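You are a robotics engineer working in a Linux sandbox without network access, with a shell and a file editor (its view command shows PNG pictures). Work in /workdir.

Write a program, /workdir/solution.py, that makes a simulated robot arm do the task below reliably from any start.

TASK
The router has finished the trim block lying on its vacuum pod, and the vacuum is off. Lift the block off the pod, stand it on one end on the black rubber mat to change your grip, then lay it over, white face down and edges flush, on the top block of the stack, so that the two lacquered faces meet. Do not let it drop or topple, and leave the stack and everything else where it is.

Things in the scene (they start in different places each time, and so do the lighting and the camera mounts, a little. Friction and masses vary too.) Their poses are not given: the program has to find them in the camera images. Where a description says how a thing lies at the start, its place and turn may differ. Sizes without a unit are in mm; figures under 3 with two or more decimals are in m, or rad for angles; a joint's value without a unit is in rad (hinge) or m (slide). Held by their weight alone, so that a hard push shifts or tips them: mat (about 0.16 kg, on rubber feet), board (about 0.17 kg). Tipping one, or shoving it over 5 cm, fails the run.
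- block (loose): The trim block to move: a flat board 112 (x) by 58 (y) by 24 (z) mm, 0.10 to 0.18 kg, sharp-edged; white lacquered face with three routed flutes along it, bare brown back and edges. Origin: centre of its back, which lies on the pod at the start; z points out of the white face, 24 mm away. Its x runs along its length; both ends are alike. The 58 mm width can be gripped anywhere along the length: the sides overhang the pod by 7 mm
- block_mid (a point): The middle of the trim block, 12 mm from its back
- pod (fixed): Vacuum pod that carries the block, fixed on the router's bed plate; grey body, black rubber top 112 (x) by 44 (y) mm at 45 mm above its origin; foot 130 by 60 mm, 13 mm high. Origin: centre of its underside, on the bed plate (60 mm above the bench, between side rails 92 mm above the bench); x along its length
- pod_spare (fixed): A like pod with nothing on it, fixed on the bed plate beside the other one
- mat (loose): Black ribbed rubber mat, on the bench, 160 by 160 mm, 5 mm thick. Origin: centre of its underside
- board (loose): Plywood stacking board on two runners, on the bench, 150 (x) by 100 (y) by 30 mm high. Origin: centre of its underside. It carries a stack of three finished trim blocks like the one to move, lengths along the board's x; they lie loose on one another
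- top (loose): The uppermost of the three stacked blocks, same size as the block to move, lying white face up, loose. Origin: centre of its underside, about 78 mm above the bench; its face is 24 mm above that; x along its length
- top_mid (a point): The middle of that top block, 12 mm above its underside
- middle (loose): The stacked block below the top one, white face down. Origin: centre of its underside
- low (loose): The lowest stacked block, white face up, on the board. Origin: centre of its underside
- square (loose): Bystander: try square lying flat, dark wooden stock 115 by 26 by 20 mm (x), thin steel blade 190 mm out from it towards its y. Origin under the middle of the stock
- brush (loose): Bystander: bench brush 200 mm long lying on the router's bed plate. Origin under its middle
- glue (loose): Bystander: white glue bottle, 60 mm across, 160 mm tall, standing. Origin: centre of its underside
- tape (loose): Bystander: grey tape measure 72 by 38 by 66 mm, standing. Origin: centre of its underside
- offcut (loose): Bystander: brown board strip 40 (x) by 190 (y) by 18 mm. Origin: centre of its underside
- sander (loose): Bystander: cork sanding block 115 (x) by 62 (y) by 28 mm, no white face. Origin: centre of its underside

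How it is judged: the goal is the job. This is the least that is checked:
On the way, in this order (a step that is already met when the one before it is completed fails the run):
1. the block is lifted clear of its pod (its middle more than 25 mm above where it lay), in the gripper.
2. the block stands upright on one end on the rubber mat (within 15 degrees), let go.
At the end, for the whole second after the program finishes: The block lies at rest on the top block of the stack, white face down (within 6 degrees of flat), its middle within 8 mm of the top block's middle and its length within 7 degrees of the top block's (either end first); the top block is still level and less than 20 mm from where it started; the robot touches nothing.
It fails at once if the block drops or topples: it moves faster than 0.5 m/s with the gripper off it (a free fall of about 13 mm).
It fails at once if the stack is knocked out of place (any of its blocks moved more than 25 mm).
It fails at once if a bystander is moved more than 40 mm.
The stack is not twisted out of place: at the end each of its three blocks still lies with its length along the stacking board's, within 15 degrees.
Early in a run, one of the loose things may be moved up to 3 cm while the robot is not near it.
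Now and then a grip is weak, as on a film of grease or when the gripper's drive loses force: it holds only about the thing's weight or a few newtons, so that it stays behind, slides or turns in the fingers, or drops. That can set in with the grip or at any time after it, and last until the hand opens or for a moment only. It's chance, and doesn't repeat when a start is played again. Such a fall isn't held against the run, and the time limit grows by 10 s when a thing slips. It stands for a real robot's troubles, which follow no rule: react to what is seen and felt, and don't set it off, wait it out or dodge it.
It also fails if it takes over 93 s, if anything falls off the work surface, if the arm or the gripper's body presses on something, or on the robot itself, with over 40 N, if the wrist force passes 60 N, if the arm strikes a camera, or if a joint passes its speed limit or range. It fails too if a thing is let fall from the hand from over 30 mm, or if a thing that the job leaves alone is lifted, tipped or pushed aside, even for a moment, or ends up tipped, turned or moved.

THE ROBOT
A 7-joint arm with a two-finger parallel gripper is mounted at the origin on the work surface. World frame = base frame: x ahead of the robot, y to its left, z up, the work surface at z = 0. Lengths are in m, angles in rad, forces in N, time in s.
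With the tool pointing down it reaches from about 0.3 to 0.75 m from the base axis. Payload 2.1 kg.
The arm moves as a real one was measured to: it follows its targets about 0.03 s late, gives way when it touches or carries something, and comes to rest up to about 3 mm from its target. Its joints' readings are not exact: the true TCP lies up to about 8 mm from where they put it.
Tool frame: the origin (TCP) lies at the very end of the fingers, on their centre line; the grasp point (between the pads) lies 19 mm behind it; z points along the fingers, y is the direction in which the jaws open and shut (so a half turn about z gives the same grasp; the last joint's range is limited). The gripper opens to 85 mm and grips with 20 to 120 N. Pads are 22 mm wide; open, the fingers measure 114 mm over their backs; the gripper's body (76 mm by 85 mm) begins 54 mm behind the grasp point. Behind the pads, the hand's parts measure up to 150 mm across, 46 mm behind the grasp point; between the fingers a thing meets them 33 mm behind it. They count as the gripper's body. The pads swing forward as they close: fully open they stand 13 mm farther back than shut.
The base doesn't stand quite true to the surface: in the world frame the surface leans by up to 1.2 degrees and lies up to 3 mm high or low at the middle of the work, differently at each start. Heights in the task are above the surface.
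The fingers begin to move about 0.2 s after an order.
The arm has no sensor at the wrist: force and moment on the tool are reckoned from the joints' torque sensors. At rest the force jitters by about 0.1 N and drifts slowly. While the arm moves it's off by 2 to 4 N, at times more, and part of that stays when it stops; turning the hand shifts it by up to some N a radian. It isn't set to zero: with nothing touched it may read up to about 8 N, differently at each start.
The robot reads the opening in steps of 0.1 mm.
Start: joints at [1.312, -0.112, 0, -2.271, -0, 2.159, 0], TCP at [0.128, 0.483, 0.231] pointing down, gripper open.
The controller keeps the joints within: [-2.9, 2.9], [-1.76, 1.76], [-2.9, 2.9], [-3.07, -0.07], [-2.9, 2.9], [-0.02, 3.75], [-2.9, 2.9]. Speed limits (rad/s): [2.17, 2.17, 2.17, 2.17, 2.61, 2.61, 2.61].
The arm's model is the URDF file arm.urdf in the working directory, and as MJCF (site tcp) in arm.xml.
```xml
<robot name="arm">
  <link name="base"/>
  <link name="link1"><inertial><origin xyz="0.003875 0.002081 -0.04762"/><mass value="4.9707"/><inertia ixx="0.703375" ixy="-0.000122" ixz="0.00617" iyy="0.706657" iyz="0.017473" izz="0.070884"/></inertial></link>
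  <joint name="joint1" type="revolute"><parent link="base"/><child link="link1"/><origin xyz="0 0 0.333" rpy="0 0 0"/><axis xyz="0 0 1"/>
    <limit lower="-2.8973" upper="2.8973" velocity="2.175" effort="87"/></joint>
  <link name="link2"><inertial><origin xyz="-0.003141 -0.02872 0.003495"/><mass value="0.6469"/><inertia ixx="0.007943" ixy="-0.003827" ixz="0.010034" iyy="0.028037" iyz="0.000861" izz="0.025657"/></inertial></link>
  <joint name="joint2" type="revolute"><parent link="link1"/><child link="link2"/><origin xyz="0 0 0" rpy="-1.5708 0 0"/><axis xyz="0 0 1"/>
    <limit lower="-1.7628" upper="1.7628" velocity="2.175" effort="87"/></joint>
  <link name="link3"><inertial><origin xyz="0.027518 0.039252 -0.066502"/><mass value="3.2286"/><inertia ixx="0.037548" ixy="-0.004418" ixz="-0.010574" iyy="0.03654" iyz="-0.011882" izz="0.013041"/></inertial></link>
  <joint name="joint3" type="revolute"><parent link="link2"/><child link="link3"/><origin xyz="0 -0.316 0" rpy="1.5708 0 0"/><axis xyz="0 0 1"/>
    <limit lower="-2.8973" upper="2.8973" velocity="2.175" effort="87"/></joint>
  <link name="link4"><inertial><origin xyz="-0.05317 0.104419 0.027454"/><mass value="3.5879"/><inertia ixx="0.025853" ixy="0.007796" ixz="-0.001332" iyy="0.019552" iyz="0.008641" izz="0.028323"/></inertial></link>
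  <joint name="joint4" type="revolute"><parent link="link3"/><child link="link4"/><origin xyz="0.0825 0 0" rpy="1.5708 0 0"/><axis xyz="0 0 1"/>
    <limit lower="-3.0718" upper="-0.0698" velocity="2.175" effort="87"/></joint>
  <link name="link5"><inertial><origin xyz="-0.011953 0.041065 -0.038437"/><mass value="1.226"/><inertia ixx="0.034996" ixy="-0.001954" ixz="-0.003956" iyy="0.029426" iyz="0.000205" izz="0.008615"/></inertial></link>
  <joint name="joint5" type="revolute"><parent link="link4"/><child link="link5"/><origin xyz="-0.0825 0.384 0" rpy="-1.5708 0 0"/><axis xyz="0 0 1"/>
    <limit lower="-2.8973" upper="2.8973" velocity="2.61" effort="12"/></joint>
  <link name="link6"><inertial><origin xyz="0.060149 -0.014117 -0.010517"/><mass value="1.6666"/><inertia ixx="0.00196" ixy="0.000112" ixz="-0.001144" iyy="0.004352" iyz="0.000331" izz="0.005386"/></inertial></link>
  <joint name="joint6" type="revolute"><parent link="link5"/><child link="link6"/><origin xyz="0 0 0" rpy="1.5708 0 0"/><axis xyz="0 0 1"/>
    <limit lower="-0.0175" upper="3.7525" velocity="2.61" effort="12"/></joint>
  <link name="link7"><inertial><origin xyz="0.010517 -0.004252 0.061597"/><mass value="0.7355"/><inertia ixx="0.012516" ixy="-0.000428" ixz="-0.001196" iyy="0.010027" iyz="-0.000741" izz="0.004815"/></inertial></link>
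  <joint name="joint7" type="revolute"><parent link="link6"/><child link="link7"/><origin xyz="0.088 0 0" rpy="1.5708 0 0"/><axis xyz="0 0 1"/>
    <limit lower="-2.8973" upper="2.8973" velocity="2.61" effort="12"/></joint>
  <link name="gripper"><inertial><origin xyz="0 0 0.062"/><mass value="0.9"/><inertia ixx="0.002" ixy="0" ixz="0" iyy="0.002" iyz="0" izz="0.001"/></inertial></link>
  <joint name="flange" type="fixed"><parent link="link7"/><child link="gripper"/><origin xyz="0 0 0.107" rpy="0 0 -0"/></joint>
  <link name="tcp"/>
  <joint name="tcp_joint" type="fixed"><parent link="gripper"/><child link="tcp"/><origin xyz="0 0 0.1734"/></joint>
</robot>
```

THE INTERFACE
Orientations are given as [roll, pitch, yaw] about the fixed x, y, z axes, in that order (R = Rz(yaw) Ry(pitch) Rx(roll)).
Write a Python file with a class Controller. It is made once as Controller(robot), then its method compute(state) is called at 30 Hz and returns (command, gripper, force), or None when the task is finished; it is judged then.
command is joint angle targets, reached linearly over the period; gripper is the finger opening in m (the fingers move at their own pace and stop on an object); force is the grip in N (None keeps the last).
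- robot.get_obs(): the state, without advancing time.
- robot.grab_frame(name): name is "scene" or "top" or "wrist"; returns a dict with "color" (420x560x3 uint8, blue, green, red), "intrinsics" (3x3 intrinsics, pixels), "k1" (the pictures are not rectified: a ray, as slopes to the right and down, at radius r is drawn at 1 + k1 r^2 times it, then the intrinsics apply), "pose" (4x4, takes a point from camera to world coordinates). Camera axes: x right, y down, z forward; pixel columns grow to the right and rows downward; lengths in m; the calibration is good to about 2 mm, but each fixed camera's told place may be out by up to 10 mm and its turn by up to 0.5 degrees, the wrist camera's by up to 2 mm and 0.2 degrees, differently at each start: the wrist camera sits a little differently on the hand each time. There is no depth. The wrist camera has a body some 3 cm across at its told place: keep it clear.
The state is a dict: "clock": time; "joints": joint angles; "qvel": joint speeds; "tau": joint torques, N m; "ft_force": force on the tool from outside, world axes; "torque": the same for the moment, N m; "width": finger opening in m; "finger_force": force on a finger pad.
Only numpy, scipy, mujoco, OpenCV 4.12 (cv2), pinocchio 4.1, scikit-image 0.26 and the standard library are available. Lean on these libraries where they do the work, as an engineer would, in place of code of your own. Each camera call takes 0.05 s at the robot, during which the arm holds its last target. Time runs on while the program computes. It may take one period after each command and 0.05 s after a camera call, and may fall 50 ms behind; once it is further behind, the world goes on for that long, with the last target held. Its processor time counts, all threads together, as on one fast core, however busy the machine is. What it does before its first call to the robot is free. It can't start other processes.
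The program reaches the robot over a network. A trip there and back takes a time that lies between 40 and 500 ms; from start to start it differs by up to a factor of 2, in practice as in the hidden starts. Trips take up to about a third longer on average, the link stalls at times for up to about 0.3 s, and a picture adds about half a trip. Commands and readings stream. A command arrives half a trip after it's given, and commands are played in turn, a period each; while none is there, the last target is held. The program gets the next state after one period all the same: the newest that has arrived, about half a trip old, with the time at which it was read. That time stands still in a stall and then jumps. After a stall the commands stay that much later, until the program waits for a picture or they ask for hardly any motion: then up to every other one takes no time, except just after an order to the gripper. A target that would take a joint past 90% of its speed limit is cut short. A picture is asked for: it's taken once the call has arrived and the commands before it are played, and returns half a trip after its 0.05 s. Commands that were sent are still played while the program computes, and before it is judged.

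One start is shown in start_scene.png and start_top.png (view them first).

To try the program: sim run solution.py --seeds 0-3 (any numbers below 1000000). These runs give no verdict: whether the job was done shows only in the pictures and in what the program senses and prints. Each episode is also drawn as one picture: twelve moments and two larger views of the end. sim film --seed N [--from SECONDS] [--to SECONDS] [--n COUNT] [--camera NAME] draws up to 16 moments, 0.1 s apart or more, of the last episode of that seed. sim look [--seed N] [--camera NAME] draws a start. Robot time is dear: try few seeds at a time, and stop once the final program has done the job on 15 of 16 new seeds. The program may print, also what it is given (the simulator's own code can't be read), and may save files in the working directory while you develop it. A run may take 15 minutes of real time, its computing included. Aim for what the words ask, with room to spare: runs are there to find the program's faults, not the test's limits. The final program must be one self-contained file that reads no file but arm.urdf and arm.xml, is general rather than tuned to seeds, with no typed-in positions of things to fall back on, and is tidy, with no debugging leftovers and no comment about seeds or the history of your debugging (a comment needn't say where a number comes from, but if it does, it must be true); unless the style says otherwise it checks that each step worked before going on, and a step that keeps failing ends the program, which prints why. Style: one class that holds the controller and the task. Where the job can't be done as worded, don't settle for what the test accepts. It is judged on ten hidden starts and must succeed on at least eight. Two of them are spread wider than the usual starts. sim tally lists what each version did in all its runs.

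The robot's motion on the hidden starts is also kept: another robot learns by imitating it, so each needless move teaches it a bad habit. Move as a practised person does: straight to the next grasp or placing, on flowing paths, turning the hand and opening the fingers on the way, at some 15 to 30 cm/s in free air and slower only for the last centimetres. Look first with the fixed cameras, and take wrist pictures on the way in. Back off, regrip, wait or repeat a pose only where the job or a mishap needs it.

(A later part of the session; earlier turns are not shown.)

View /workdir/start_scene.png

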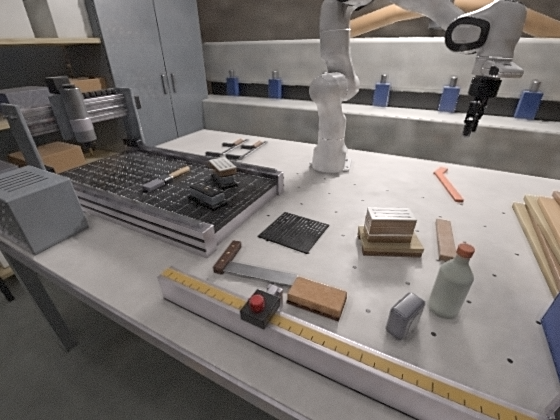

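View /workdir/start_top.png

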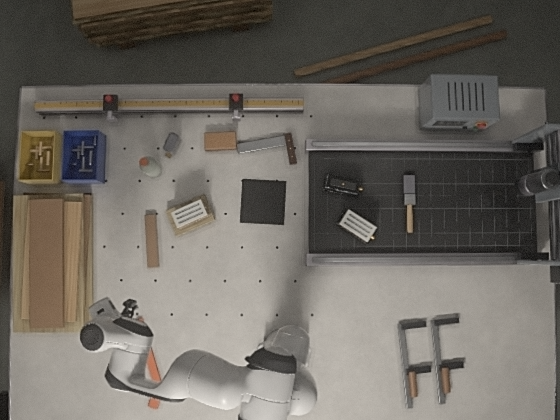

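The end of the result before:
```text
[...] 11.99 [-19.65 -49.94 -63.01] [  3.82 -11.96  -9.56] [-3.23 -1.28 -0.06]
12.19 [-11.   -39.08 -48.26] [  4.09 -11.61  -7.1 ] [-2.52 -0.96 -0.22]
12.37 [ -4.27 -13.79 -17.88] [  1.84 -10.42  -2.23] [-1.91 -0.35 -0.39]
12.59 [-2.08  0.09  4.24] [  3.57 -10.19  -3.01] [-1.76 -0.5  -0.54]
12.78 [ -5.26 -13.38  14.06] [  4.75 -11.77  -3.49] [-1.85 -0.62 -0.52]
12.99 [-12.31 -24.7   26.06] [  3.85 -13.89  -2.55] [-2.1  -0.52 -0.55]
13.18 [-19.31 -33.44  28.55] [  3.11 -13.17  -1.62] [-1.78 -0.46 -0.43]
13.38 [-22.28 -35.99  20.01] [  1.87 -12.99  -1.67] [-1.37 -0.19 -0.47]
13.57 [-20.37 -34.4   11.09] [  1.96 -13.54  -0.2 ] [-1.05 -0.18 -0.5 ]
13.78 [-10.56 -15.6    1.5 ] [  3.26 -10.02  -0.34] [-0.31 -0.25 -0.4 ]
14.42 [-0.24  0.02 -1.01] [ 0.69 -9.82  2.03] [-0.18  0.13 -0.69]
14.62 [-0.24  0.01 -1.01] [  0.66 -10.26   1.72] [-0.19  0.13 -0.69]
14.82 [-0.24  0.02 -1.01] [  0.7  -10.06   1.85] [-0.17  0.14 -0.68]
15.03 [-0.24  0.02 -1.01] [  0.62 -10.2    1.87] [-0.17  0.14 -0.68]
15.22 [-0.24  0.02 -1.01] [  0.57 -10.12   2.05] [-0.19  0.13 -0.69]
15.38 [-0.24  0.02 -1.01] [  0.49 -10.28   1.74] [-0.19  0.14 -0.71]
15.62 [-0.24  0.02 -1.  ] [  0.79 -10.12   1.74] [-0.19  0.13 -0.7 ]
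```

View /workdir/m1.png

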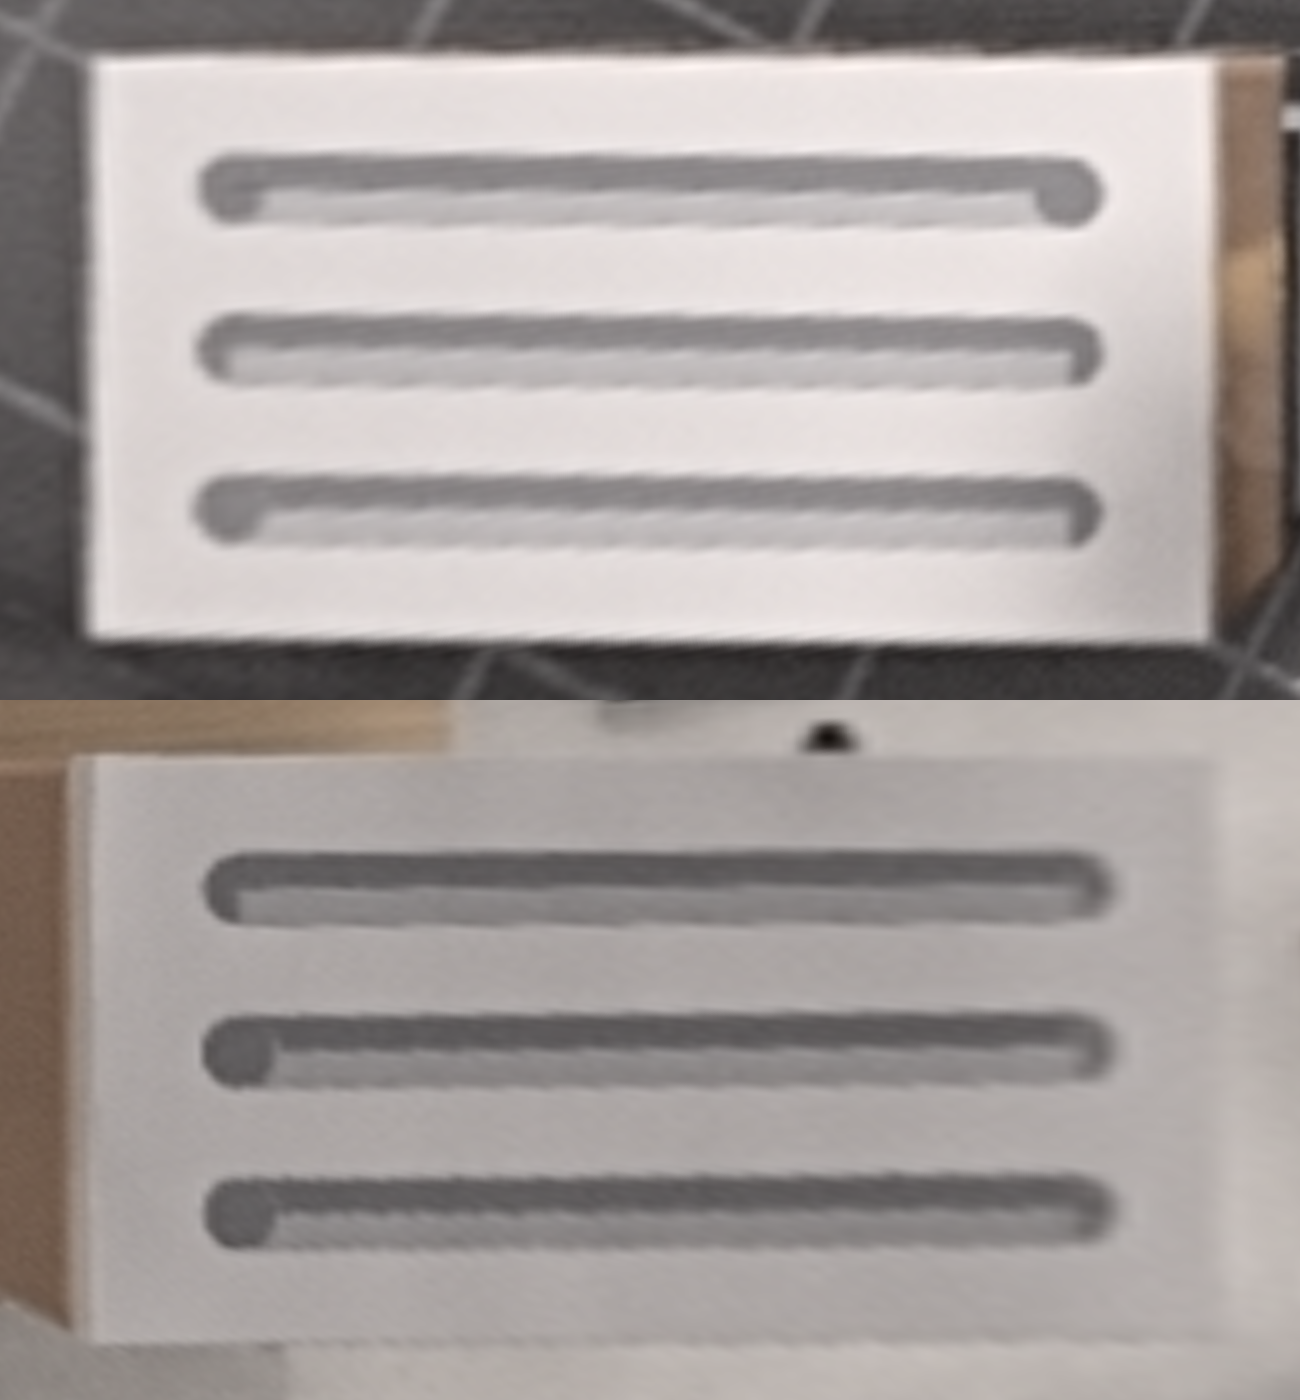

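```bash
cd /workdir; cat > solution.py <<'E'
"""Take the trim block off its pod, turn it over by way of the mat and lay it on the stack.

The hand grips the block across its width, leaning towards one end. A quarter turn about the jaw
axis stands the block on the mat; the open hand swings back over it, grips it from behind, and a
second quarter turn lays it face down. The overhead camera finds things roughly. Before each
grasp and each placing, one wrist picture measures them by fitting their edges.

Poses are 4x4 matrices. A block's frame is at its middle: x along it, z out of the white face.
"""
import itertools
from types import SimpleNamespace

import cv2
import mujoco
import numpy as np
from scipy.interpolate import CubicSpline
from scipy.ndimage import gaussian_filter1d, maximum_filter1d
from scipy.spatial.transform import Rotation
from scipy.stats import qmc

PERIOD = 1 / 30
X, Y, UP = np.eye(3)

# The things: half sizes, and heights of their upper surfaces above the bench.
BLOCK = np.array([0.056, 0.029, 0.012])
MAT = np.array([0.080, 0.080, 0.0025])
BOARD = np.array([0.075, 0.050])
LACQUER = 0.001
FLUTE_PITCH, FLUTE_RADIUS, FLUTE_REACH = 0.016, 0.0035, 0.042
BOARD_TOP, BED_TOP, TAPE_TOP, RAIL_TOP = 0.030, 0.060, 0.066, 0.092
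STACK_TOP, POD_TOP, BOTTLE_TOP = 0.102, 0.105, 0.160
RAIL_WIDTH, BOTTLE_RADIUS = 0.045, 0.030

# The plan view of the bench within the arm's reach: cell size, first cell, columns and rows.
CELL, PLAN_ORIGIN, PLAN_SIZE = 0.003, np.array([0.18, -0.80]), (230, 500)

# The arm.
SPEED_LIMITS = np.array([2.17, 2.17, 2.17, 2.17, 2.61, 2.61, 2.61])
EASY_POSTURE = np.array([0, 0, 0, -2.0, 0, 2.2, 0])
POSTURE_PULL = np.array([0.05, 0.15, 0.5, 0.15, 0.25, 0.25, 0.05])
TRAVEL_SPEED, TURN_SPEED, JOINT_SHARE = 0.28, 1.4, 0.6
OPEN, GRIP_FORCE = 0.085, 80.0
# Balls (x, y, z, radius) in the tool frame that cover the open hand and the wrist.
HAND_BALLS = np.array(
    [(0, side * y, z, r) for side in (-1, 1)
     for y, z, r in ((0.048, -0.020, 0.012), (0.050, -0.045, 0.017), (0.052, -0.072, 0.023))]
    + [(0, 0, -0.110, 0.050), (0, 0, -0.160, 0.050), (0, 0, -0.220, 0.055), (0, 0, -0.280, 0.065)])
CAMERA_RADIUS = 0.020

# Grasps: the TCP lies this far from the block's middle towards an end, and this deep under the
# side the hand comes from. Leans are measured from that side's normal.
GRASP_OFFSET, GRASP_DEPTH = 0.010, 0.015
LEANS_FOR_MAT, LEANS_FOR_STACK = np.radians([50, 40]), np.radians([40, 25, 10])
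STANDOFF, SWING_STANDOFF, MAT_HOVER, STACK_HOVER = 0.070, 0.028, 0.035, 0.060
TOUCH_FORCE, BUMP_FORCE = 4.0, 25.0
MAX_TRIES = 8

# Kinds of edge: browner inside, darker inside, or any contrast.
BROWN, DARK, ANY = range(3)
GOOD_FIT = 0.6


def pose(position=(0, 0, 0), rotation=np.eye(3)):
    result = np.eye(4)
    result[:3, :3], result[:3, 3] = rotation, position
    return result


def turn(axes, angles):
    return Rotation.from_euler(axes, angles).as_matrix()


def moved(original, shift):
    return pose(original[:3, 3] + shift, original[:3, :3])


def apply(transform, points):
    return points @ transform[:3, :3].T + transform[:3, 3]


def rotation_between(start, end):
    """The rotation vector, in world axes, that turns one pose into the other."""
    return cv2.Rodrigues(end[:3, :3] @ start[:3, :3].T)[0].ravel()


def heading(direction):
    return np.arctan2(direction[1], direction[0])


def ease(share):
    share = np.clip(share, 0, 1)
    return share * share * (3 - 2 * share)


def spread(shift_mm, turn_degrees):
    """Half ranges of a pose search, along and about three axes."""
    return np.r_[np.array(shift_mm) / 1000, np.radians(turn_degrees)]


def project(frame, points):
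    """Pixels of points given in the camera's axes."""
    slopes = points[..., :2] / np.maximum(points[..., 2:], 0.01)
    radius2 = np.minimum(slopes[..., :1] ** 2 + slopes[..., 1:] ** 2, 2.0)
    matrix = frame["intrinsics"].astype(points.dtype)
    return slopes * (1 + float(frame["k1"]) * radius2) * matrix.diagonal()[:2] + matrix[:2, 2]


def sample(image, pixels):
    return cv2.remap(image, pixels.astype(np.float32), None, cv2.INTER_LINEAR,
                     borderMode=cv2.BORDER_REPLICATE)


def cell_of(position):
    return (np.asarray(position)[..., :2] - PLAN_ORIGIN) / CELL


def plan_view(frame, height):
    """The picture laid onto a level plane; columns run along x and rows along y."""
    cells = np.dstack(np.meshgrid(*map(np.arange, PLAN_SIZE)))
    points = np.dstack([cells * CELL + PLAN_ORIGIN, np.full(cells.shape[:2], height)])
    pixels = project(frame, apply(np.linalg.inv(frame["pose"]), points).astype(np.float32))
    return sample(frame["color"], pixels).astype(np.float32)


def footprint(place, half):
    """Plan-view mask of a rectangle."""
    corners = np.array([(-1, -1, 0), (1, -1, 0), (1, 1, 0), (-1, 1, 0)]) * np.r_[half[:2], 0]
    outline = np.rint(cell_of(apply(place, corners))).astype(np.int32)
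    return cv2.fillConvexPoly(np.zeros(PLAN_SIZE[::-1], np.uint8), outline, 1) > 0


def morph(mask, operation, cells):
    kernel = cv2.getStructuringElement(cv2.MORPH_ELLIPSE, (cells, cells))
    return cv2.morphologyEx(mask.astype(np.uint8), operation, kernel) > 0


def template_of(half, pattern):
    """A plan-view template: pattern(|x|, |y|) averaged over each cell of a centred rectangle."""
    size = 2 * np.rint(np.array(half[:2]) / CELL - 0.5).astype(int) + 1
    x, y = np.meshgrid(*[np.abs(np.arange(4 * n) - 2 * n + 0.5) * CELL / 4 for n in size])
    return cv2.resize(pattern(x, y).astype(np.float32), tuple(size), interpolation=cv2.INTER_AREA)


def best_match(image, template, allowed, yaws, height):
    """The best place and turn of a template among the allowed cells: (pose, correlation)."""
    rows, columns = np.nonzero(allowed)
    cells = np.c_[columns, rows].astype(np.float32)
    margin = np.array(template.shape[::-1]) // 2
    best = (None, -1.0)
    for yaw in yaws if len(cells) else ():
        axes = turn("z", yaw)[:2, :2]
        turned = np.rint(cells @ axes.astype(np.float32)).astype(int)
        low, high = np.array([(line.min(), line.max()) for line in turned.T]).T
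        patch = cv2.warpAffine(image, np.c_[axes.T, margin - low], tuple(high - low + 2 * margin + 1),
                               borderMode=cv2.BORDER_REPLICATE)
        scores = cv2.matchTemplate(patch, template, cv2.TM_CCOEFF_NORMED)
        scores = scores[turned[:, 1] - low[1], turned[:, 0] - low[0]]
        if scores.max() > best[1]:
            position = np.r_[cells[scores.argmax()] * CELL + PLAN_ORIGIN, height]
            best = (pose(position, turn("z", yaw)), scores.max())
    return best


def edge_model(half, spacing, lacquered):
    """Points on the edges of a box, and on the flutes of a block.

    Each has the normal of the face it bounds, the direction out of that face, and whether it
    shows only as part of the silhouette.
    """
    rows = []
    for i, j in itertools.permutations(range(3), 2):
        k = 3 - i - j
        count = max(2, round(2 * half[k] / spacing))
        for sign_i, sign_j in itertools.product((-1, 1), repeat=2):
            face, out = sign_i * np.eye(3)[i], sign_j * np.eye(3)[j]
            kind = DARK if not lacquered else ANY if face[2] > 0 else BROWN
            meets_lacquer = lacquered and out[2] > 0
            for share in (np.arange(count) + 0.5) / count * 2 - 1:
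                point = (face + out + share * np.eye(3)[k]) * half - meets_lacquer * LACQUER * UP
                rows.append((point, face, out, not meets_lacquer, kind))
    for y, sign in itertools.product((-FLUTE_PITCH, 0, FLUTE_PITCH), (-1, 1)) if lacquered else ():
        rim = [(x, sign * Y) for x in np.linspace(-0.9, 0.9, 6) * FLUTE_REACH]
        rim += [(sign * FLUTE_REACH, sign * turn("z", angle) @ X) for angle in (-0.5, 0, 0.5)]
        rows += [((x, y, half[2]) + FLUTE_RADIUS * out, UP, out, False, DARK) for x, out in rim]
    point, face, out, silhouette, kind = map(np.array, zip(*rows))
    return SimpleNamespace(point=point.astype(np.float32), face=face.astype(np.float32),
                           out=out.astype(np.float32), along=np.cross(face, out).astype(np.float32),
                           silhouette=silhouette, kind=kind)


def hidden(eye, points, boxes):
    """Which points lie behind one of the boxes (pose, half size) as seen from the eye."""
    result = np.zeros(len(points), bool)
    for place, half in boxes:
        inverse = np.linalg.inv(place)
        origin = apply(inverse, eye)
        rays = apply(inverse, points) - origin + 1e-9
        near, far = (-half - origin) / rays, (half - origin) / rays
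        entry = np.minimum(near, far).max(axis=1)
        result |= (entry < np.maximum(near, far).min(axis=1)) & (entry > 0) & (entry < 1)
    return result


def outline(view, model, poses):
    """Pixels, outward normals and visibility of a model's edge points, for many poses at once."""
    relative = (np.linalg.inv(view.frame["pose"]) @ poses).astype(np.float32)
    to_camera, origin = relative[:, :3, :3].transpose(0, 2, 1), relative[:, None, :3, 3]
    points = model.point @ to_camera + origin
    pixels = project(view.frame, points)
    tangent = project(view.frame, points + 0.001 * (model.along @ to_camera)) - pixels
    normal = np.stack([-tangent[..., 1], tangent[..., 0]], axis=-1)
    normal /= np.hypot(tangent[..., :1], tangent[..., 1:]) + 1e-9
    eye = -(origin @ relative[:, :3, :3])[:, 0]
    seen = eye @ model.face.T > (model.point * model.face).sum(axis=1)
    seen &= ~model.silhouette | (eye @ model.out.T <= (model.point * model.out).sum(axis=1))
    height, width = view.tones.shape[:2]
    seen &= (np.abs(pixels[..., 0] - width / 2) < width / 2 - 5) & (points[..., 2] > 0.02)
    seen &= np.abs(pixels[..., 1] - height / 2) < height / 2 - 5
    return pixels, normal, seen


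def agreement(view, model, pixels, normal, reach):
    """How well the tones on the two sides of each edge point suit its kind, from -0.5 to 1."""
    step = sample(view.tones, pixels + reach * normal) - sample(view.tones, pixels - reach * normal)
    lighter, browner = step[..., 0] / 0.12, step[..., 1] / 0.15
    score = np.where(model.kind == BROWN, -browner,
                     np.where(model.kind == DARK, lighter, 0.7 * np.hypot(lighter, browner)))
    return np.clip(score, -0.5, 1)


def nearest_edges(view, model, pixels, normal, window):
    """Offset along its normal from each point to the likeliest edge, and whether there is one."""
    offsets = np.arange(-window - 1, window + 1.1, 0.5)
    line = pixels + offsets[:, None, None] * normal
    step = sample(view.colours, line + normal) - sample(view.colours, line - normal)
    strength = np.where(model.kind == DARK, step[..., 0], np.hypot(step[..., 0], step[..., 1]))
    suits = agreement(view, model, line, normal, 2.5)[1:-1]
    before, middle, after = strength[:-2], strength[1:-1], strength[2:]
    peaks = (middle >= before) & (middle > after) & (middle > 4) & (suits > 0.25)
    merit = peaks * np.sqrt(np.abs(middle)) * np.exp(-(offsets[1:-1, None] / window) ** 2)
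    pick = merit.argmax(axis=0), np.arange(len(pixels))
    curvature = np.minimum(before[pick] - 2 * middle[pick] + after[pick], -1e-6)
    return offsets[1:-1][pick[0]] + 0.25 * (before[pick] - after[pick]) / curvature, peaks[pick]


def locate(view, model, guess, ranges, pivot=None, screens=()):
    """Fit an edge model to a picture: (pose, share of its visible edges that were found).

    The pose is sought within the ranges about the guess, along and about the axes of the pivot
    (by default the world's axes at the guess). Screens are boxes that may hide parts of it.
    """
    pivot = pose(guess[:3, 3]) if pivot is None else pivot
    local, eye = np.linalg.inv(pivot) @ guess, view.frame["pose"][:3, 3]
    screens = [*screens, *view.screens]

    def poses_at(steps):
        change = np.tile(np.eye(4), (len(steps), 1, 1))
        change[:, :3, :3] = Rotation.from_rotvec(steps[:, 3:]).as_matrix()
        change[:, :3, 3] = steps[:, :3]
        return pivot @ change @ local

    # A shrinking random search brings the outline to within a few pixels.
    grain = spread((4, 4, 4), (6, 6, 6))
    count = np.clip(np.prod(np.maximum(1, 2 * ranges / grain)), 128, 4096)
    steps = (qmc.Sobol(6, seed=0).random_base2(round(np.log2(count))) * 2 - 1) * ranges
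    scale = view.frame["intrinsics"][0, 0] / np.linalg.norm(guess[:3, 3] - eye)
    random = np.random.default_rng(0)
    unscreened = ~hidden(eye, apply(guess, model.point), screens)
    for reach in (0.0035, 0.0025, 0.0017):
        pixels, normal, seen = outline(view, model, poses_at(steps))
        seen &= unscreened
        score = agreement(view, model, pixels, normal, max(1.5, reach * scale))
        best = steps[np.argsort(-(score * seen).sum(axis=1) / (seen.sum(axis=1) + 15))[:10]]
        jitter = random.normal(size=(240, 6)) * np.minimum(grain, ranges) * reach / 0.006
        steps = np.r_[best, np.clip(np.tile(best, (24, 1)) + jitter, -ranges, ranges)]

    # Robust Gauss-Newton steps on the edges, with the guess as a prior.
    step, nudge = best[0], 2e-4
    for window in (5, 4, 3, 2.5, 2, 2):
        poses = poses_at(step + np.r_[np.zeros((1, 6)), nudge * np.eye(6)])
        pixels, normal, seen = outline(view, model, poses)
        seen = seen[0] & ~hidden(eye, apply(poses[0], model.point), screens)
        offset, found = nearest_edges(view, model, pixels[0], normal[0], window)
        slope = ((pixels[1:] - pixels[0]) * normal[0]).sum(axis=2).T / nudge
        change, weight = np.zeros(6), 1.0 * (seen & found)
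        for _ in range(3):
            change = np.linalg.solve(slope.T * weight @ slope + np.diag(4 / ranges ** 2),
                                     slope.T @ (weight * offset) - 4 * step / ranges ** 2)
            miss = offset - slope @ change
            weight = (seen & found) / (1 + (3 * miss / window) ** 2)
        step = step + change
    return poses_at(step[None])[0], (seen & found & (np.abs(miss) < 1.2)).sum() / max(seen.sum(), 30)


class Controller:
    """The task is a generator that yields once per period; compute() steps it."""

    def __init__(self, robot):
        cv2.setNumThreads(1)
        self.model = mujoco.MjModel.from_xml_path("arm.xml")
        self.data = mujoco.MjData(self.model)
        self.block_edges = edge_model(BLOCK, 0.009, lacquered=True)
        self.mat_edges = edge_model(MAT, 0.008, lacquered=False)
        self.face_template = template_of(BLOCK, lambda x, y: np.hypot(
            np.maximum(x - FLUTE_REACH, 0), np.minimum(y, np.abs(y - FLUTE_PITCH))) > FLUTE_RADIUS)
        self.mat_template = template_of(MAT + 0.015, lambda x, y: np.maximum(x, y) > MAT[0])
        self.robot = robot
        self.state = self.target = self.home = None
        self.opening = OPEN
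        self.camera_mount = None     # the wrist camera in the tool frame
        self.first_picture = None    # overhead, before anything was moved
        self.bias = np.zeros(3)      # from where the overhead camera puts things to where they are
        self.pod = self.mat = self.top = self.bottle = None
        self.fixtures = self.obstacles = None
        self.held = None             # the block in the tool frame
        self.held_width = None
        self.stood = False           # whether the block has stood free on the mat
        self.steps = self.task()

    def compute(self, state):
        self.state = state
        try:
            next(self.steps)
        except StopIteration:
            return None
        except RuntimeError as reason:
            print(f"Giving up: {reason}")
            return None
        return self.target.copy(), self.opening, GRIP_FORCE

    # ---- The task ----

    def task(self):
        self.home = self.target = np.array(self.state["joints"])
        block = self.survey()
        self.pod = moved(block, -BLOCK[2] * UP)
        first = True
        for _ in range(MAX_TRIES):
            if block is None:
                block = yield from self.search()
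            grasp, to_stack = self.choose_grasp(block)
            seen = yield from self.approach(block, grasp, rough=first)
            if seen is None:
                print("The block is not where it was expected.")
                block = None
                continue
            if first:
                self.bias = np.clip(seen[:3, 3] - block[:3, 3], -0.025, 0.025) * (1, 1, 0)
                self.mat, self.top, self.bottle, self.pod = (
                    moved(thing, self.bias) for thing in (self.mat, self.top, self.bottle, self.pod))
            block = seen
            self.stood |= self.stands_on_mat(block)
            gripped = yield from self.grip(block, grasp, look_round=first)
            first = False
            if not gripped:
                print("The grip did not take.")
                continue
            block = yield from (self.lay_on_stack(block) if to_stack else self.stand_on_mat(block))
            if block is not None and self.lies_on_stack(block):
                print("The block lies face down on the stack.")
                return
        raise RuntimeError(f"the block is not on the stack after {MAX_TRIES} grasps")

    def approach(self, block, grasp, rough):
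        """Bring the open hand to just short of a grasp; return the block as seen from there."""
        goal, tool = block @ grasp, self.tool()
        gap = np.linalg.norm(goal[:3, 3] - tool[:3, 3])
        swing = gap < 0.05 and goal[:3, 1] @ tool[:3, 1] > 0.95
        ready = moved(goal, -goal[:3, 2] * (SWING_STANDOFF if swing else STANDOFF))
        if swing:
            yield from self.slide(ready, bow=0.012 * UP, final=self.reach(ready))
        else:
            if gap < STANDOFF:
                yield from self.slide(moved(tool, -STANDOFF * tool[:3, 2] + 0.02 * UP))
            yield from self.travel(self.reach(ready), avoid=block)
        view = self.look()
        near, wide = spread((8, 8, 5), (2, 2, 5)), spread((45, 45, 8), (3, 3, 10))
        for ranges in (wide,) if rough else (near, wide):
            seen, quality = locate(view, self.block_edges, block, ranges)
            if quality > GOOD_FIT:
                return seen
        return None

    def grip(self, block, grasp, look_round):
        """Move in and close; return whether the block is firmly held. If not, the hand is open."""
        goal = block @ grasp
        clear = yield from self.slide(goal, arrive=-0.02 * goal[:3, 2], settle_speed=0.06,
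                                      stop=self.bump_watch())
        if not clear:
            return False
        self.opening = 0.0
        yield
        if look_round:
            self.resurvey()
        self.held_width = 2 * np.abs(grasp[:3, 1]) @ BLOCK
        firm = yield from self.wait(lambda: self.state["finger_force"] > 0.3 * GRIP_FORCE, 2.0)
        if not firm or abs(self.state["width"] - self.held_width) > 0.005:
            yield from self.release()
            return False
        tool = self.forward(self.state["joints"])
        self.held = np.linalg.inv(tool) @ block
        self.held[1, 3] = 0
        return True

    def stand_on_mat(self, source):
        """Carry the block to the mat and leave it standing; return its pose if that is known."""
        _, plan = self.choose_stand(self.held, self.target)
        spot = np.linalg.inv(self.mat) @ plan
        if not (yield from self.carry(moved(plan, MAT_HOVER * UP))):
            return (yield from self.after_loss(source))

        def measure(view, block):
            self.mat = self.measure_support(view, self.mat_edges, self.mat, block, "mat")
            return self.mat @ spot

        return (yield from self.place(measure, MAT_HOVER))

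    def lay_on_stack(self, source):
        """Carry the block to the stack and lay it there; return its pose if that is known."""
        _, plan = self.choose_lay(self.held, self.target)
        spot = np.linalg.inv(self.top) @ plan
        if not (yield from self.carry(moved(plan, STACK_HOVER * UP))):
            return (yield from self.after_loss(source))

        def measure(view, block):
            self.top = self.measure_support(view, self.block_edges, self.top, block, "stack")
            return self.top @ spot

        block = yield from self.place(measure, STACK_HOVER)
        if block is None:
            return None
        tool = self.tool()
        yield from self.slide(moved(tool, -0.05 * tool[:3, 2] + 0.02 * UP))
        seen, quality = locate(self.look(), self.block_edges, block, spread((12, 12, 4), (2, 2, 8)))
        return seen if quality > GOOD_FIT else None

    def carry(self, block_goal):
        """Lift the held block and take it to a pose; return whether it is still in the hand."""
        goal = self.reach(block_goal @ np.linalg.inv(self.held))
        return (yield from self.travel(goal, stop=self.hand_is_empty))

    def place(self, measure, hover):
        """Measure the block and its support, set it down and let go; return its pose or None."""
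        for _ in range(4):
            view = self.look()
            block = self.measure_held(view)
            if block is None:
                return (yield from self.after_loss(None))
            goal = measure(view, block)
            tool = goal @ np.linalg.inv(self.held)
            if (np.linalg.norm(rotation_between(block, goal)) < np.radians(12)
                    and np.linalg.norm((goal - block)[:2, 3]) < 0.035):
                break
            yield from self.slide(moved(tool, hover * UP))
        if not (yield from self.set_down(tool)):
            return (yield from self.after_loss(goal))
        block = self.forward(self.state["joints"]) @ self.held
        yield from self.release()
        return block

    def set_down(self, goal):
        """Lower the block until its support bears on it; return False if it was lost."""
        sag = self.forward(self.state["joints"])[:3, 3] - self.tool()[:3, 3]
        free_forces = []

        def watch():
            height = self.forward(self.state["joints"])[2, 3] - goal[2, 3]
            if height > 0.002 or not free_forces:
                free_forces.append(self.state["ft_force"][2])
            return self.hand_is_empty()

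        def touching():
            watch()
            return self.state["ft_force"][2] - np.median(free_forces[-6:]) > TOUCH_FORCE

        aim = moved(goal, -sag - 0.002 * UP)
        yield from self.slide(aim, arrive=0.025 * UP, settle_speed=0.012, stop=watch)
        for _ in range(6):
            landed = yield from self.wait(lambda: touching() or self.hand_is_empty(), 0.8)
            if landed:
                return not self.hand_is_empty()
            aim = moved(aim, -0.002 * UP)
            yield from self.slide(aim, settle_speed=0.012)
        raise RuntimeError("the block met nothing where its support was seen")

    def release(self):
        self.opening, self.held = OPEN, None
        if not (yield from self.wait(lambda: self.state["width"] > self.held_width + 0.01, 3.0)):
            raise RuntimeError("the hand does not open")

    def after_loss(self, source):
        """Open the empty hand. Return where the block rested if it may be there still."""
        print("The block has slipped out of the hand.")
        lost_at = self.forward(self.state["joints"])[:3, 3]
        yield from self.release()
        if source is not None and np.linalg.norm(lost_at - source[:3, 3]) < 0.06:
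            return source
        return None

    def search(self):
        raise RuntimeError("search")
        yield

    def hand_is_empty(self):
        return self.state["width"] < self.held_width - 0.008

    def stands_on_mat(self, block):
        offset = apply(np.linalg.inv(self.mat), block[:3, 3])
        return abs(block[2, 0]) > 0.98 and np.abs(offset[:2]).max() < MAT[0] - 0.012

    def lies_on_stack(self, block):
        relative = np.linalg.inv(self.top) @ block
        return (self.stood and relative[2, 2] < -np.cos(np.radians(4))
                and abs(relative[1, 0]) < np.sin(np.radians(4))
                and np.linalg.norm(relative[:3, 3] - 2 * BLOCK[2] * UP) < 0.005)

    # ---- Seeing ----

    def survey(self):
        """Find everything from overhead and return the block's pose."""
        self.camera_mount = np.linalg.inv(self.tool()) @ self.robot.grab_frame("wrist")["pose"]
        frame = self.first_picture = self.robot.grab_frame("top")
        bench = plan_view(frame, 0)
        grey = bench.mean(axis=2)
        dark = cv2.blur(grey, (5, 5)) < 0.6 * np.percentile(grey, 70)
        self.mat, score = self.find_mat(frame, morph(dark, cv2.MORPH_ERODE, 21) & morph(~dark, cv2.MORPH_DILATE, 63))
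        if score < 0.6:
            raise RuntimeError("the mat is not to be seen")
        bed, rails = self.find_bed(frame)
        block, block_score = self.find_face(frame, bed, POD_TOP + 2 * BLOCK[2])
        self.top, top_score = self.find_face(frame, ~(bed | rails), STACK_TOP)
        if min(block_score, top_score) < 0.5:
            raise RuntimeError("the block on its pod or the stack is not to be seen")
        self.bottle, _ = self.find_bottle(frame, ~(bed | rails))

        # Whatever else stands out from the bench or the bed plate is taken to be an obstacle.
        blue, _, red = cv2.split(cv2.blur(bench, (3, 3)))
        warmth = (red - blue) / grey.clip(30)
        wooden = warmth > np.median(warmth) + 0.15
        shaded = grey < 0.72 * cv2.medianBlur(grey.astype(np.uint8), 71)
        loose = morph(wooden | shaded, cv2.MORPH_OPEN, 6) & ~(bed | rails)
        loose &= ~footprint(self.mat, MAT + 0.015) & ~footprint(self.top, BOARD + 0.02)
        plate = cv2.blur(plan_view(frame, POD_TOP).mean(axis=2), (3, 3))
        on_plate = np.abs(plate / np.median(plate[bed]) - 1) > 0.2
        on_plate = morph(morph(on_plate & morph(bed, cv2.MORPH_ERODE, 11), cv2.MORPH_OPEN, 4), cv2.MORPH_CLOSE, 11)
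        self.fixtures = [(BOARD_TOP, loose), (BED_TOP, bed), (RAIL_TOP, rails), (POD_TOP, on_plate),
                         (TAPE_TOP, morph(loose & ~wooden, cv2.MORPH_OPEN, 8))]
        self.map_obstacles()
        return block

    def resurvey(self):
        """Follow up on things that were moved since the survey, as far as the arm lets them show."""
        frame = self.robot.grab_frame("top")
        around = [footprint(moved(thing, -self.bias), np.full(2, 0.04))
                  for thing in (self.mat, self.top, self.bottle)]
        mat, score = self.find_mat(frame, around[0])
        if score > 0.85:
            self.mat = moved(mat, self.bias)
        top, score = self.find_face(frame, around[1], STACK_TOP)
        if score > 0.65:
            self.top = moved(top, self.bias)
        bottle, score = self.find_bottle(frame, around[2])
        if score > 0.12:
            self.bottle = moved(bottle, self.bias)
        self.map_obstacles()

    def find_mat(self, frame, allowed):
        grey = plan_view(frame, 2 * MAT[2]).mean(axis=2)
        return self.find_pattern(grey, self.mat_template, allowed, 90, MAT[2])

    def find_face(self, frame, allowed, height):
        """The block whose white face shows at this height."""
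        grey = plan_view(frame, height).mean(axis=2)
        grooves = cv2.morphologyEx(np.log(grey + 20), cv2.MORPH_BLACKHAT, np.ones((5, 5)))
        grooves = cv2.blur(grooves * (grey > 0.3 * np.percentile(grey, 70)), (13, 13))
        return self.find_pattern(grey, self.face_template, allowed & (grooves > 0.04), 180,
                                 height - BLOCK[2])

    @staticmethod
    def find_pattern(grey, template, allowed, period, height):
        place, score = best_match(grey, template, allowed, np.radians(range(0, period, 10)), height)
        if place is None:
            return place, score
        yaws = heading(place[:3, 0]) + np.radians(np.arange(-6, 7, 1.5))
        return best_match(grey, template, footprint(place, np.full(2, 0.009)), yaws, height)

    def find_bed(self, frame):
        """Masks of the router's bed plate, the largest dark area, and of the rails along it."""
        grey = cv2.blur(plan_view(frame, BED_TOP).mean(axis=2), (5, 5))
        dark = (grey < 0.6 * np.percentile(grey, 70)) & ~footprint(self.mat, MAT + 0.01)
        contours, _ = cv2.findContours(morph(dark, cv2.MORPH_OPEN, 11).astype(np.uint8),
                                       cv2.RETR_EXTERNAL, cv2.CHAIN_APPROX_SIMPLE)
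        if not contours:
            raise RuntimeError("the router's bed is not to be seen")
        centre, size, angle = cv2.minAreaRect(max(contours, key=cv2.contourArea))
        place = pose(np.r_[np.array(centre) * CELL + PLAN_ORIGIN, 0], turn("z", np.radians(angle)))
        half = np.array(size) * CELL / 2
        across = np.eye(2)[half.argmin()]
        rails = footprint(place, half + 0.01 + RAIL_WIDTH * across)
        return footprint(place, half + 0.005), rails & ~footprint(place, half + 0.02 * (1 - across))

    @staticmethod
    def find_bottle(frame, allowed):
        """The glue bottle, by its cap: a small orange spot in light surroundings."""
        plan = plan_view(frame, BOTTLE_TOP - 0.005)
        _, green, red = cv2.split(plan)
        redness = (red - green) / (red + green + 20)
        spot = cv2.blur(redness, (5, 5)) - 2 * cv2.blur(np.abs(redness - np.median(redness)), (21, 21))
        spot *= allowed & (cv2.blur(green, (15, 15)) > 0.6 * np.percentile(green, 70))
        _, score, _, cell = cv2.minMaxLoc(spot)
        return pose(np.r_[np.array(cell) * CELL + PLAN_ORIGIN, 0]), score

    def look(self, camera="wrist"):
        """Take a picture and prepare it for edge fitting."""
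        frame = self.robot.grab_frame(camera)
        self.state = self.robot.get_obs()
        blue, green, red = cv2.split(cv2.GaussianBlur(frame["color"].astype(np.float32), (0, 0), 0.7))
        grey = (blue + green + red) / 3
        view = SimpleNamespace(frame=frame, colours=cv2.merge([grey, red - blue]), screens=[],
                               tones=cv2.merge([np.log(grey + 15), (red - blue) / (grey + 25)]))
        if camera == "wrist":
            view.tool = frame["pose"] @ np.linalg.inv(self.camera_mount)
            jaw = self.state["width"] / 2
            parts = [((0, 0, -0.115), (0.038, 0.045, 0.042))]
            for side in (-1, 1):
                parts += [((0, side * (jaw + 0.007), -0.028), (0.012, 0.009, 0.026)),
                          ((0, side * (jaw + 0.012), -0.075), (0.020, 0.024, 0.025))]
            view.screens = [(view.tool @ pose(centre), np.array(half)) for centre, half in parts]
        return view

    def measure_held(self, view):
        """Update how the block sits in the hand; return its pose, or None if it is not there."""
        if self.hand_is_empty():
            return None
        pads = view.tool @ pose((0, 0, -0.015))
        for ranges in (spread((5, 3, 5), (1, 5, 1)), spread((25, 3, 25), (2, 50, 2))):
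            block, quality = locate(view, self.block_edges, view.tool @ self.held, ranges, pads)
            if quality > GOOD_FIT:
                self.held = np.linalg.inv(view.tool) @ block
                return block
        raise RuntimeError("the hand holds something, but the block is not to be made out in it")

    def measure_support(self, view, model, guess, block, name):
        for ranges in (spread((12, 12, 10), (1.5, 1.5, 4)), spread((50, 50, 12), (1.5, 1.5, 10))):
            seen, quality = locate(view, model, guess, ranges, screens=[(block, BLOCK + 0.002)])
            if quality > GOOD_FIT:
                return seen
        raise RuntimeError(f"the {name} is not to be made out under the hand")

    # ---- Planning ----

    def map_obstacles(self):
        """For each height, the distance in plan to the nearest thing that stands so high."""
        top, bottle = (moved(thing, -self.bias) for thing in (self.top, self.bottle))
        layers = [*self.fixtures, (BOARD_TOP, footprint(top, BOARD)),
                  (STACK_TOP, footprint(top, BLOCK + 0.003)),
                  (BOTTLE_TOP, footprint(bottle, np.full(2, BOTTLE_RADIUS)))]
        self.obstacles = [(height, CELL * cv2.distanceTransform((~mask).astype(np.uint8), cv2.DIST_L2, 3))
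                          for height, mask in layers]

    def clearance(self, joints, held=None, avoid=None):
        """The least gap between the surroundings and the hand, camera, wrist and held block."""
        tool = self.forward(joints)
        balls = np.r_[HAND_BALLS, [(*self.camera_mount[:3, 3], CAMERA_RADIUS)]]
        if held is not None:
            corners = np.array(list(itertools.product((-1, 0, 1), (-1, 1), (-1, 1)))) * BLOCK
            balls = np.r_[balls, np.c_[apply(held, corners), np.zeros(len(corners))]]
        centres = np.r_[apply(tool, balls[:, :3]), self.data.xpos[6:7]]
        radii = np.r_[balls[:, 3], 0.065]
        column, row = np.clip(cell_of(centres - self.bias), 0, np.array(PLAN_SIZE) - 1).astype(int).T
        gaps = [centres[:, 2] + 0.01, np.hypot(centres[:, 0], centres[:, 1]) - 0.11]
        gaps += [np.hypot(distance[row, column], np.maximum(centres[:, 2] - height, 0))
                 for height, distance in self.obstacles]
        if avoid is not None:
            outside = np.abs(apply(np.linalg.inv(avoid), centres)) - BLOCK
            gaps.append(np.linalg.norm(np.maximum(outside, 0), axis=1))
        return (np.array(gaps) - radii).min()

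    def effort(self, start, goal):
        """Joints for a tool pose, and a cost in seconds for travel, awkwardness and tight room."""
        joints, reached = self.solve(goal)
        low, high = self.model.jnt_range.T
        room = np.minimum(joints - low, high - joints)
        gap = self.clearance(joints)
        if not reached or room.min() < 0.08:
            return np.inf, joints
        awkward = (np.sum(np.maximum(0, 0.35 - room) ** 2) * 15 + 4 * max(0, joints[3] + 1.1)
                   + 3 * max(0, joints[5] - 2.6))
        tight = 2 * max(0, 1 - gap / 0.04) ** 2 + 20 * (gap < 0.003)
        times = np.abs(joints - start) / (JOINT_SHARE * SPEED_LIMITS)
        return np.linalg.norm(times) + awkward + tight, joints

    @staticmethod
    def grasps(block, to_stack):
        """Tool poses in the block's frame from above, with level jaws, each with a small cost.

        For the stack the hand comes from the block's back with the camera towards its end; for
        the mat it may come from any side, with the camera over that side.
        """
        sides, leans = ([-UP], LEANS_FOR_STACK) if to_stack else ([UP, -UP, Y, -Y], LEANS_FOR_MAT)
        for side, end, (rank, lean) in itertools.product(sides, (X, -X), enumerate(leans)):
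            back = np.cos(lean) * side + np.sin(lean) * end
            camera = (np.cos(lean) * end - np.sin(lean) * side) * (1 if to_stack else -1)
            axes = np.c_[-camera, np.cross(back, camera), -back]
            position = GRASP_OFFSET * end + (np.abs(side) @ BLOCK - GRASP_DEPTH) * side
            if block[2, :3] @ back > 0.55 and abs(block[2, :3] @ axes[:, 1]) < 0.6:
                yield rank, pose(position, axes)

    def choose_grasp(self, block):
        """The cheapest grasp, counting the placing that follows, and whether it is for the stack."""
        for to_stack in (True, False) if self.stood or self.stands_on_mat(block) else (False,):
            best = (np.inf, None)
            for extra, grasp in sorted(self.grasps(block, to_stack), key=lambda option: option[0]):
                cost, joints = self.effort(self.target, block @ grasp)
                if cost + extra < best[0] and (extra == 0 or best[0] > 12):
                    choose = self.choose_lay if to_stack else self.choose_stand
                    cost += extra + choose(np.linalg.inv(grasp), joints)[0]
                    best = min(best, (cost, grasp), key=lambda option: option[0])
            if best[1] is not None:
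                return best[1], to_stack
        raise RuntimeError("the block lies where the hand cannot take it")

    def choose_lay(self, held, start):
        """Cost and pose of the block on the stack, whichever end first is easier."""
        options = [self.top @ pose(2 * BLOCK[2] * UP, turn("xz", (np.pi, yaw))) for yaw in (0, np.pi)]
        return min(((self.effort(start, block @ np.linalg.inv(held))[0], block) for block in options),
                   key=lambda option: option[0])

    def choose_stand(self, held, start):
        """Cost and pose of the block on the mat, turned to suit this grasp and the next."""
        grasp = np.linalg.inv(held)
        upright = turn("y", -np.sign(-grasp[0, 2]) * np.pi / 2)
        best = (np.inf, None)
        for yaw in np.radians(range(0, 360, 15)):
            block = pose(self.mat[:3, 3] + (MAT[2] + BLOCK[0]) * UP, turn("z", yaw) @ upright)
            cost, joints = self.effort(start, block @ grasp)
            if cost < best[0]:
                _, regrasp = next(self.grasps(block, to_stack=True))
                more, joints = self.effort(joints, block @ regrasp)
                cost += more
            if cost < best[0]:
                cost += self.choose_lay(np.linalg.inv(regrasp), joints)[0]
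                best = min(best, (cost, block), key=lambda option: option[0])
        return best

    # ---- Kinematics ----

    def forward(self, joints):
        self.data.qpos[:] = joints
        mujoco.mj_kinematics(self.model, self.data)
        return pose(self.data.site_xpos[0], self.data.site_xmat[0].reshape(3, 3))

    def tool(self):
        """The tool pose last commanded."""
        return self.forward(self.target)

    def solve(self, goal, near=None):
        """Inverse kinematics, near the given joints or else in an easy posture: (joints, reached)."""
        if near is None:
            joints, pull = EASY_POSTURE.copy(), POSTURE_PULL
            joints[0] = heading(goal[:3, 3])
            joints[6] = (joints[0] - heading(goal[:3, 1]) + np.pi / 2) % (2 * np.pi) - np.pi
        else:
            joints, pull = near.copy(), 0
        jacobian = np.zeros((6, 7))
        for count in range(25):
            tool = self.forward(joints)
            error = np.concatenate([goal[:3, 3] - tool[:3, 3], rotation_between(tool, goal)])
            if error @ error < 1e-9:
                return joints, True
            mujoco.mj_comPos(self.model, self.data)
            mujoco.mj_jacSite(self.model, self.data, jacobian[:3], jacobian[3:], 0)
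            drift = pull * (EASY_POSTURE - joints) * (count < 8)
            step = drift + jacobian.T @ np.linalg.solve(jacobian @ jacobian.T + 1e-4 * np.eye(6),
                                                        error - jacobian @ drift)
            joints += step * min(1, 0.5 / np.abs(step).max())
        return joints, False

    def reach(self, goal):
        joints, reached = self.solve(goal)
        if not reached:
            raise RuntimeError("a pose that the job needs is out of reach")
        return joints

    # ---- Moving ----

    def travel(self, final, avoid=None, stop=None):
        """Arc through free air to the given joints, turning on the way and as low as is safe."""
        start, end = self.tool()[:3, 3], self.forward(final)[:3, 3]
        share = np.linspace(0, 1, 41)[:, None]
        chord = start + ease(share) * (end - start)
        radius = np.hypot(chord[:, 0], chord[:, 1])
        outward = chord[radius.argmin()] * (1, 1, 0) / radius.min()
        bulge = max(0, min(0.4, radius[0], radius[-1]) - radius.min()) * outward
        chord += 4 * ease(share) * (1 - ease(share)) * bulge
        lift = 0.06 if self.held is not None else 0.0
        first, last = (self.clearance(joints, self.held, avoid) for joints in (self.target, final))
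        for rise in np.arange(0, 0.25, 0.03):
            points = chord + 3 * share * (1 - share) * (rise + lift * (1 - 0.6 * share)) * UP
            length = np.r_[0, np.cumsum(np.linalg.norm(np.diff(points, axis=0), axis=1))]
            delay = min(lift / 3, 0.2 * length[-1])
            turned = np.clip((length - delay) / (length[-1] - delay + 1e-9), 0, 1)
            path = []
            for point, part in zip(points, 0.5 * ease(turned) + 0.5 * turned * ease(4 * turned)):
                between = self.target + part * (final - self.target)
                path.append(self.solve(pose(point, self.forward(between)[:3, :3]), between)[0])
            wanted = np.minimum(0.03, np.minimum(first + 0.15 * length, last + 0.15 * length[::-1]))
            if all(self.clearance(joints, self.held, avoid) > gap - 0.006
                   for joints, gap in zip(path[2::2], wanted[2::2])):
                break
        return (yield from self.follow(path, stop=stop))

    def slide(self, goal, bow=0, arrive=0, final=None, settle_speed=None, stop=None):
        """A short move that turns about a fixed axis; it may bow out or arrive from a direction."""
        start = self.tool()
        rotation = rotation_between(start, goal)
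        path = [self.target]
        for share in np.linspace(0, 1, 31)[1:]:
            point = (start[:3, 3] + share * (goal - start)[:3, 3] + 4 * share * (1 - share) * bow)
            if np.any(arrive):
                direction = arrive / np.linalg.norm(arrive)
                offset = start[:3, 3] - goal[:3, 3]
                aside = offset - (offset @ direction) * direction
                point = point + aside * ((1 - share) ** 3 - (1 - share))
                share = 1 - (1 - share) ** 2
            turned = cv2.Rodrigues(share * rotation)[0] @ start[:3, :3]
            near = path[-1] if final is None else self.target + share * (final - self.target)
            path.append(self.solve(pose(point, turned), near)[0])
        return (yield from self.follow(path, settle_speed, stop))

    def follow(self, path, settle_speed=None, stop=None):
        """Play a joint path smoothly. If stop() comes true, brake along it and return False."""
        path = np.array(path)
        low, high = self.model.jnt_range.T
        if np.any(path < low + 0.02) or np.any(path > high - 0.02):
            raise RuntimeError("the way ahead would take a joint to its limit")
        tools = [self.forward(joints) for joints in path]
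        lengths = np.linalg.norm(np.diff([tool[:3, 3] for tool in tools], axis=0), axis=1)
        angles = np.linalg.norm([rotation_between(*pair) for pair in zip(tools, tools[1:])], axis=1)
        speed = TRAVEL_SPEED
        if settle_speed is not None:
            left = np.cumsum(lengths[::-1])[::-1]
            speed = np.minimum(speed, settle_speed + 5 * np.maximum(left - 0.005, 0))
        times = np.max([lengths / speed, angles / TURN_SPEED,
                        (np.abs(np.diff(path, axis=0)) / SPEED_LIMITS).max(axis=1) / JOINT_SHARE], axis=0)
        clock = np.r_[0, np.cumsum(gaussian_filter1d(times, 1.0, mode="nearest") + 1e-5)]
        curve = CubicSpline(clock, path)
        ramp = np.hanning(16 if clock[-1] > 0.7 else 10)[1:-1]
        ticks = np.convolve(np.ones(int(np.ceil(clock[-1] / PERIOD))), ramp)
        now, pace, braking = 0.0, 1.0, False
        for tick in ticks * clock[-1] / ticks.sum():
            braking = braking or (stop is not None and stop())
            pace -= braking / 8
            if pace <= 0:
                break
            now += pace * tick
            self.target = curve(now)
            yield
        return not braking

    def bump_watch(self):
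        """A test for whether the hand has run into something since now."""
        free = np.array(self.state["ft_force"])
        return lambda: np.linalg.norm(self.state["ft_force"] - free) > BUMP_FORCE

    def wait(self, condition, seconds):
        """Hold still until the condition is met; return False if the time runs out first."""
        for _ in range(round(seconds / PERIOD)):
            if condition():
                return True
            yield
        return False
E
cat > dev/wrap.py <<'E'


import pickle as _pk, time as _t, os as _os
np.set_printoptions(precision=1, suppress=True, linewidth=170)
_LOG = dict(states=[], fits=[], frames=[], events=[])
_locate = locate
def locate(view, model, guess, ranges, pivot=None, screens=()):
    t = _t.process_time(); T, q = _locate(view, model, guess, ranges, pivot, screens); t = _t.process_time() - t
    name = 'mat' if model.kind.max() == DARK else 'block'
    print(f'   fit {name} q={q:.2f} d={(T-guess)[:3,3]*1000} r={np.degrees(rotation_between(guess,T))} at {T[:3,3]*1000} {t*1000:.0f}ms')
    _LOG['fits'].append(dict(frame=view.frame, vscreens=view.screens, name=name, guess=guess, ranges=ranges, pivot=pivot, screens=screens, T=T, q=q))
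    return T, q
class _R:
    def __init__(s, r): s.r = r
    def get_obs(s): return s.r.get_obs()
    def grab_frame(s, n):
        f = s.r.grab_frame(n); _LOG['frames'].append((n, f)); return f
_Base = Controller
class Controller(_Base):
    def __init__(s, robot):
        super().__init__(_R(robot)); s.id = _os.urandom(3).hex(); s.phase = ''; s.weak = False; print('log', s.id)
    def compute(s, st):
        t = _t.process_time()
        try: out = super().compute(st)
        except Exception:
            import traceback; print(traceback.format_exc()); out = None
        t = _t.process_time() - t
        if t > 0.2: print(f'   slow {t:.2f} in {s.phase}')
        weak = s.held is not None and st['finger_force'] < 15
        if weak != s.weak: print(f"   WEAK {weak} {st['clock']:.2f} {st['finger_force']:.1f} w={st['width']:.4f}"); s.weak = weak
        _LOG['states'].append((st, s.target, s.opening, s.phase))
        if out is None: _pk.dump(_LOG, open(f'/workdir/dev/logs/{s.id}.pkl', 'wb'))
        return out
def _mark(n):
    f = getattr(_Base, n)
    def g(s, *a, **k):
        s.phase = n
        print(f"{s.state['clock']:.2f} {n}" + (f" q={np.round(s.target,2).tolist()} gap={s.clearance(s.target)*1000:.0f}" if n == 'release' else ''))
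        return f(s, *a, **k)
    setattr(Controller, n, g)
for _n in ('approach', 'grip', 'carry', 'place', 'set_down', 'release', 'search'): _mark(_n)
E
mkdir -p dev/logs
cat > dev/top_test.py <<'E'
import sys,time,pickle,glob; sys.path.insert(0,'.')
from solution import *
f=pickle.load(open('dev/probe.pkl','rb'))
class R:
    def grab_frame(s,n): return f[n]
out=[]
np.set_printoptions(precision=2,suppress=True,linewidth=170)
for i in range(6,24):
    f['top']['color']=cv2.imread(f'pics/look_{i}.png')
    c=Controller(R()); c.target=np.array([1.312,-0.1126,0,-2.2731,0,2.1587,0])
    t=time.process_time(); b=c.survey(); t1=time.process_time()
    g,_=c.choose_grasp(b); t2=time.process_time()
    q=c.reach(b@g); cost,st=c.choose_stand(np.linalg.inv(g),q); q2=c.reach(st@g)
    al=np.ones(PLAN_SIZE[::-1],bool)
    print(i,f'{t1-t:.2f} {t2-t1:.2f}',b[:2,3],c.top[:2,3],c.mat[:2,3],np.array([c.find_mat(f['top'],footprint(c.mat,[.04,.04]))[1],c.find_face(f['top'],footprint(b,[.04,.04]),.129)[1],c.find_face(f['top'],footprint(c.top,[.04,.04]),.102)[1],c.find_bottle(f['top'],al)[1]]),round(cost,1),q,q2,round(c.clearance(q2),3))
    im=plan_view(f['top'],.06)
    for (h,d),col in zip(c.obstacles,[(0,255,0),(255,0,0),(255,255,0),(0,255,255),(255,0,255),(0,255,0),(0,0,255),(0,0,255)]):
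        cv2.drawContours(im,cv2.findContours((d==0).astype(np.uint8),cv2.RETR_LIST,1)[0],-1,col,1)
    for T,h in((b,BLOCK),(c.mat,MAT)): cv2.drawContours(im,cv2.findContours(footprint(T,h).astype(np.uint8),cv2.RETR_LIST,1)[0],-1,(0,0,255),1)
    cv2.circle(im,tuple(cell_of((st@g@c.camera_mount)[:3,3]).astype(int).tolist()),6,(255,255,255),1)
    out.append(im[::-1])
cv2.imwrite('m1.png',np.vstack([np.hstack(out[:9]),np.hstack(out[9:])]))
E
python dev/top_test.py
```

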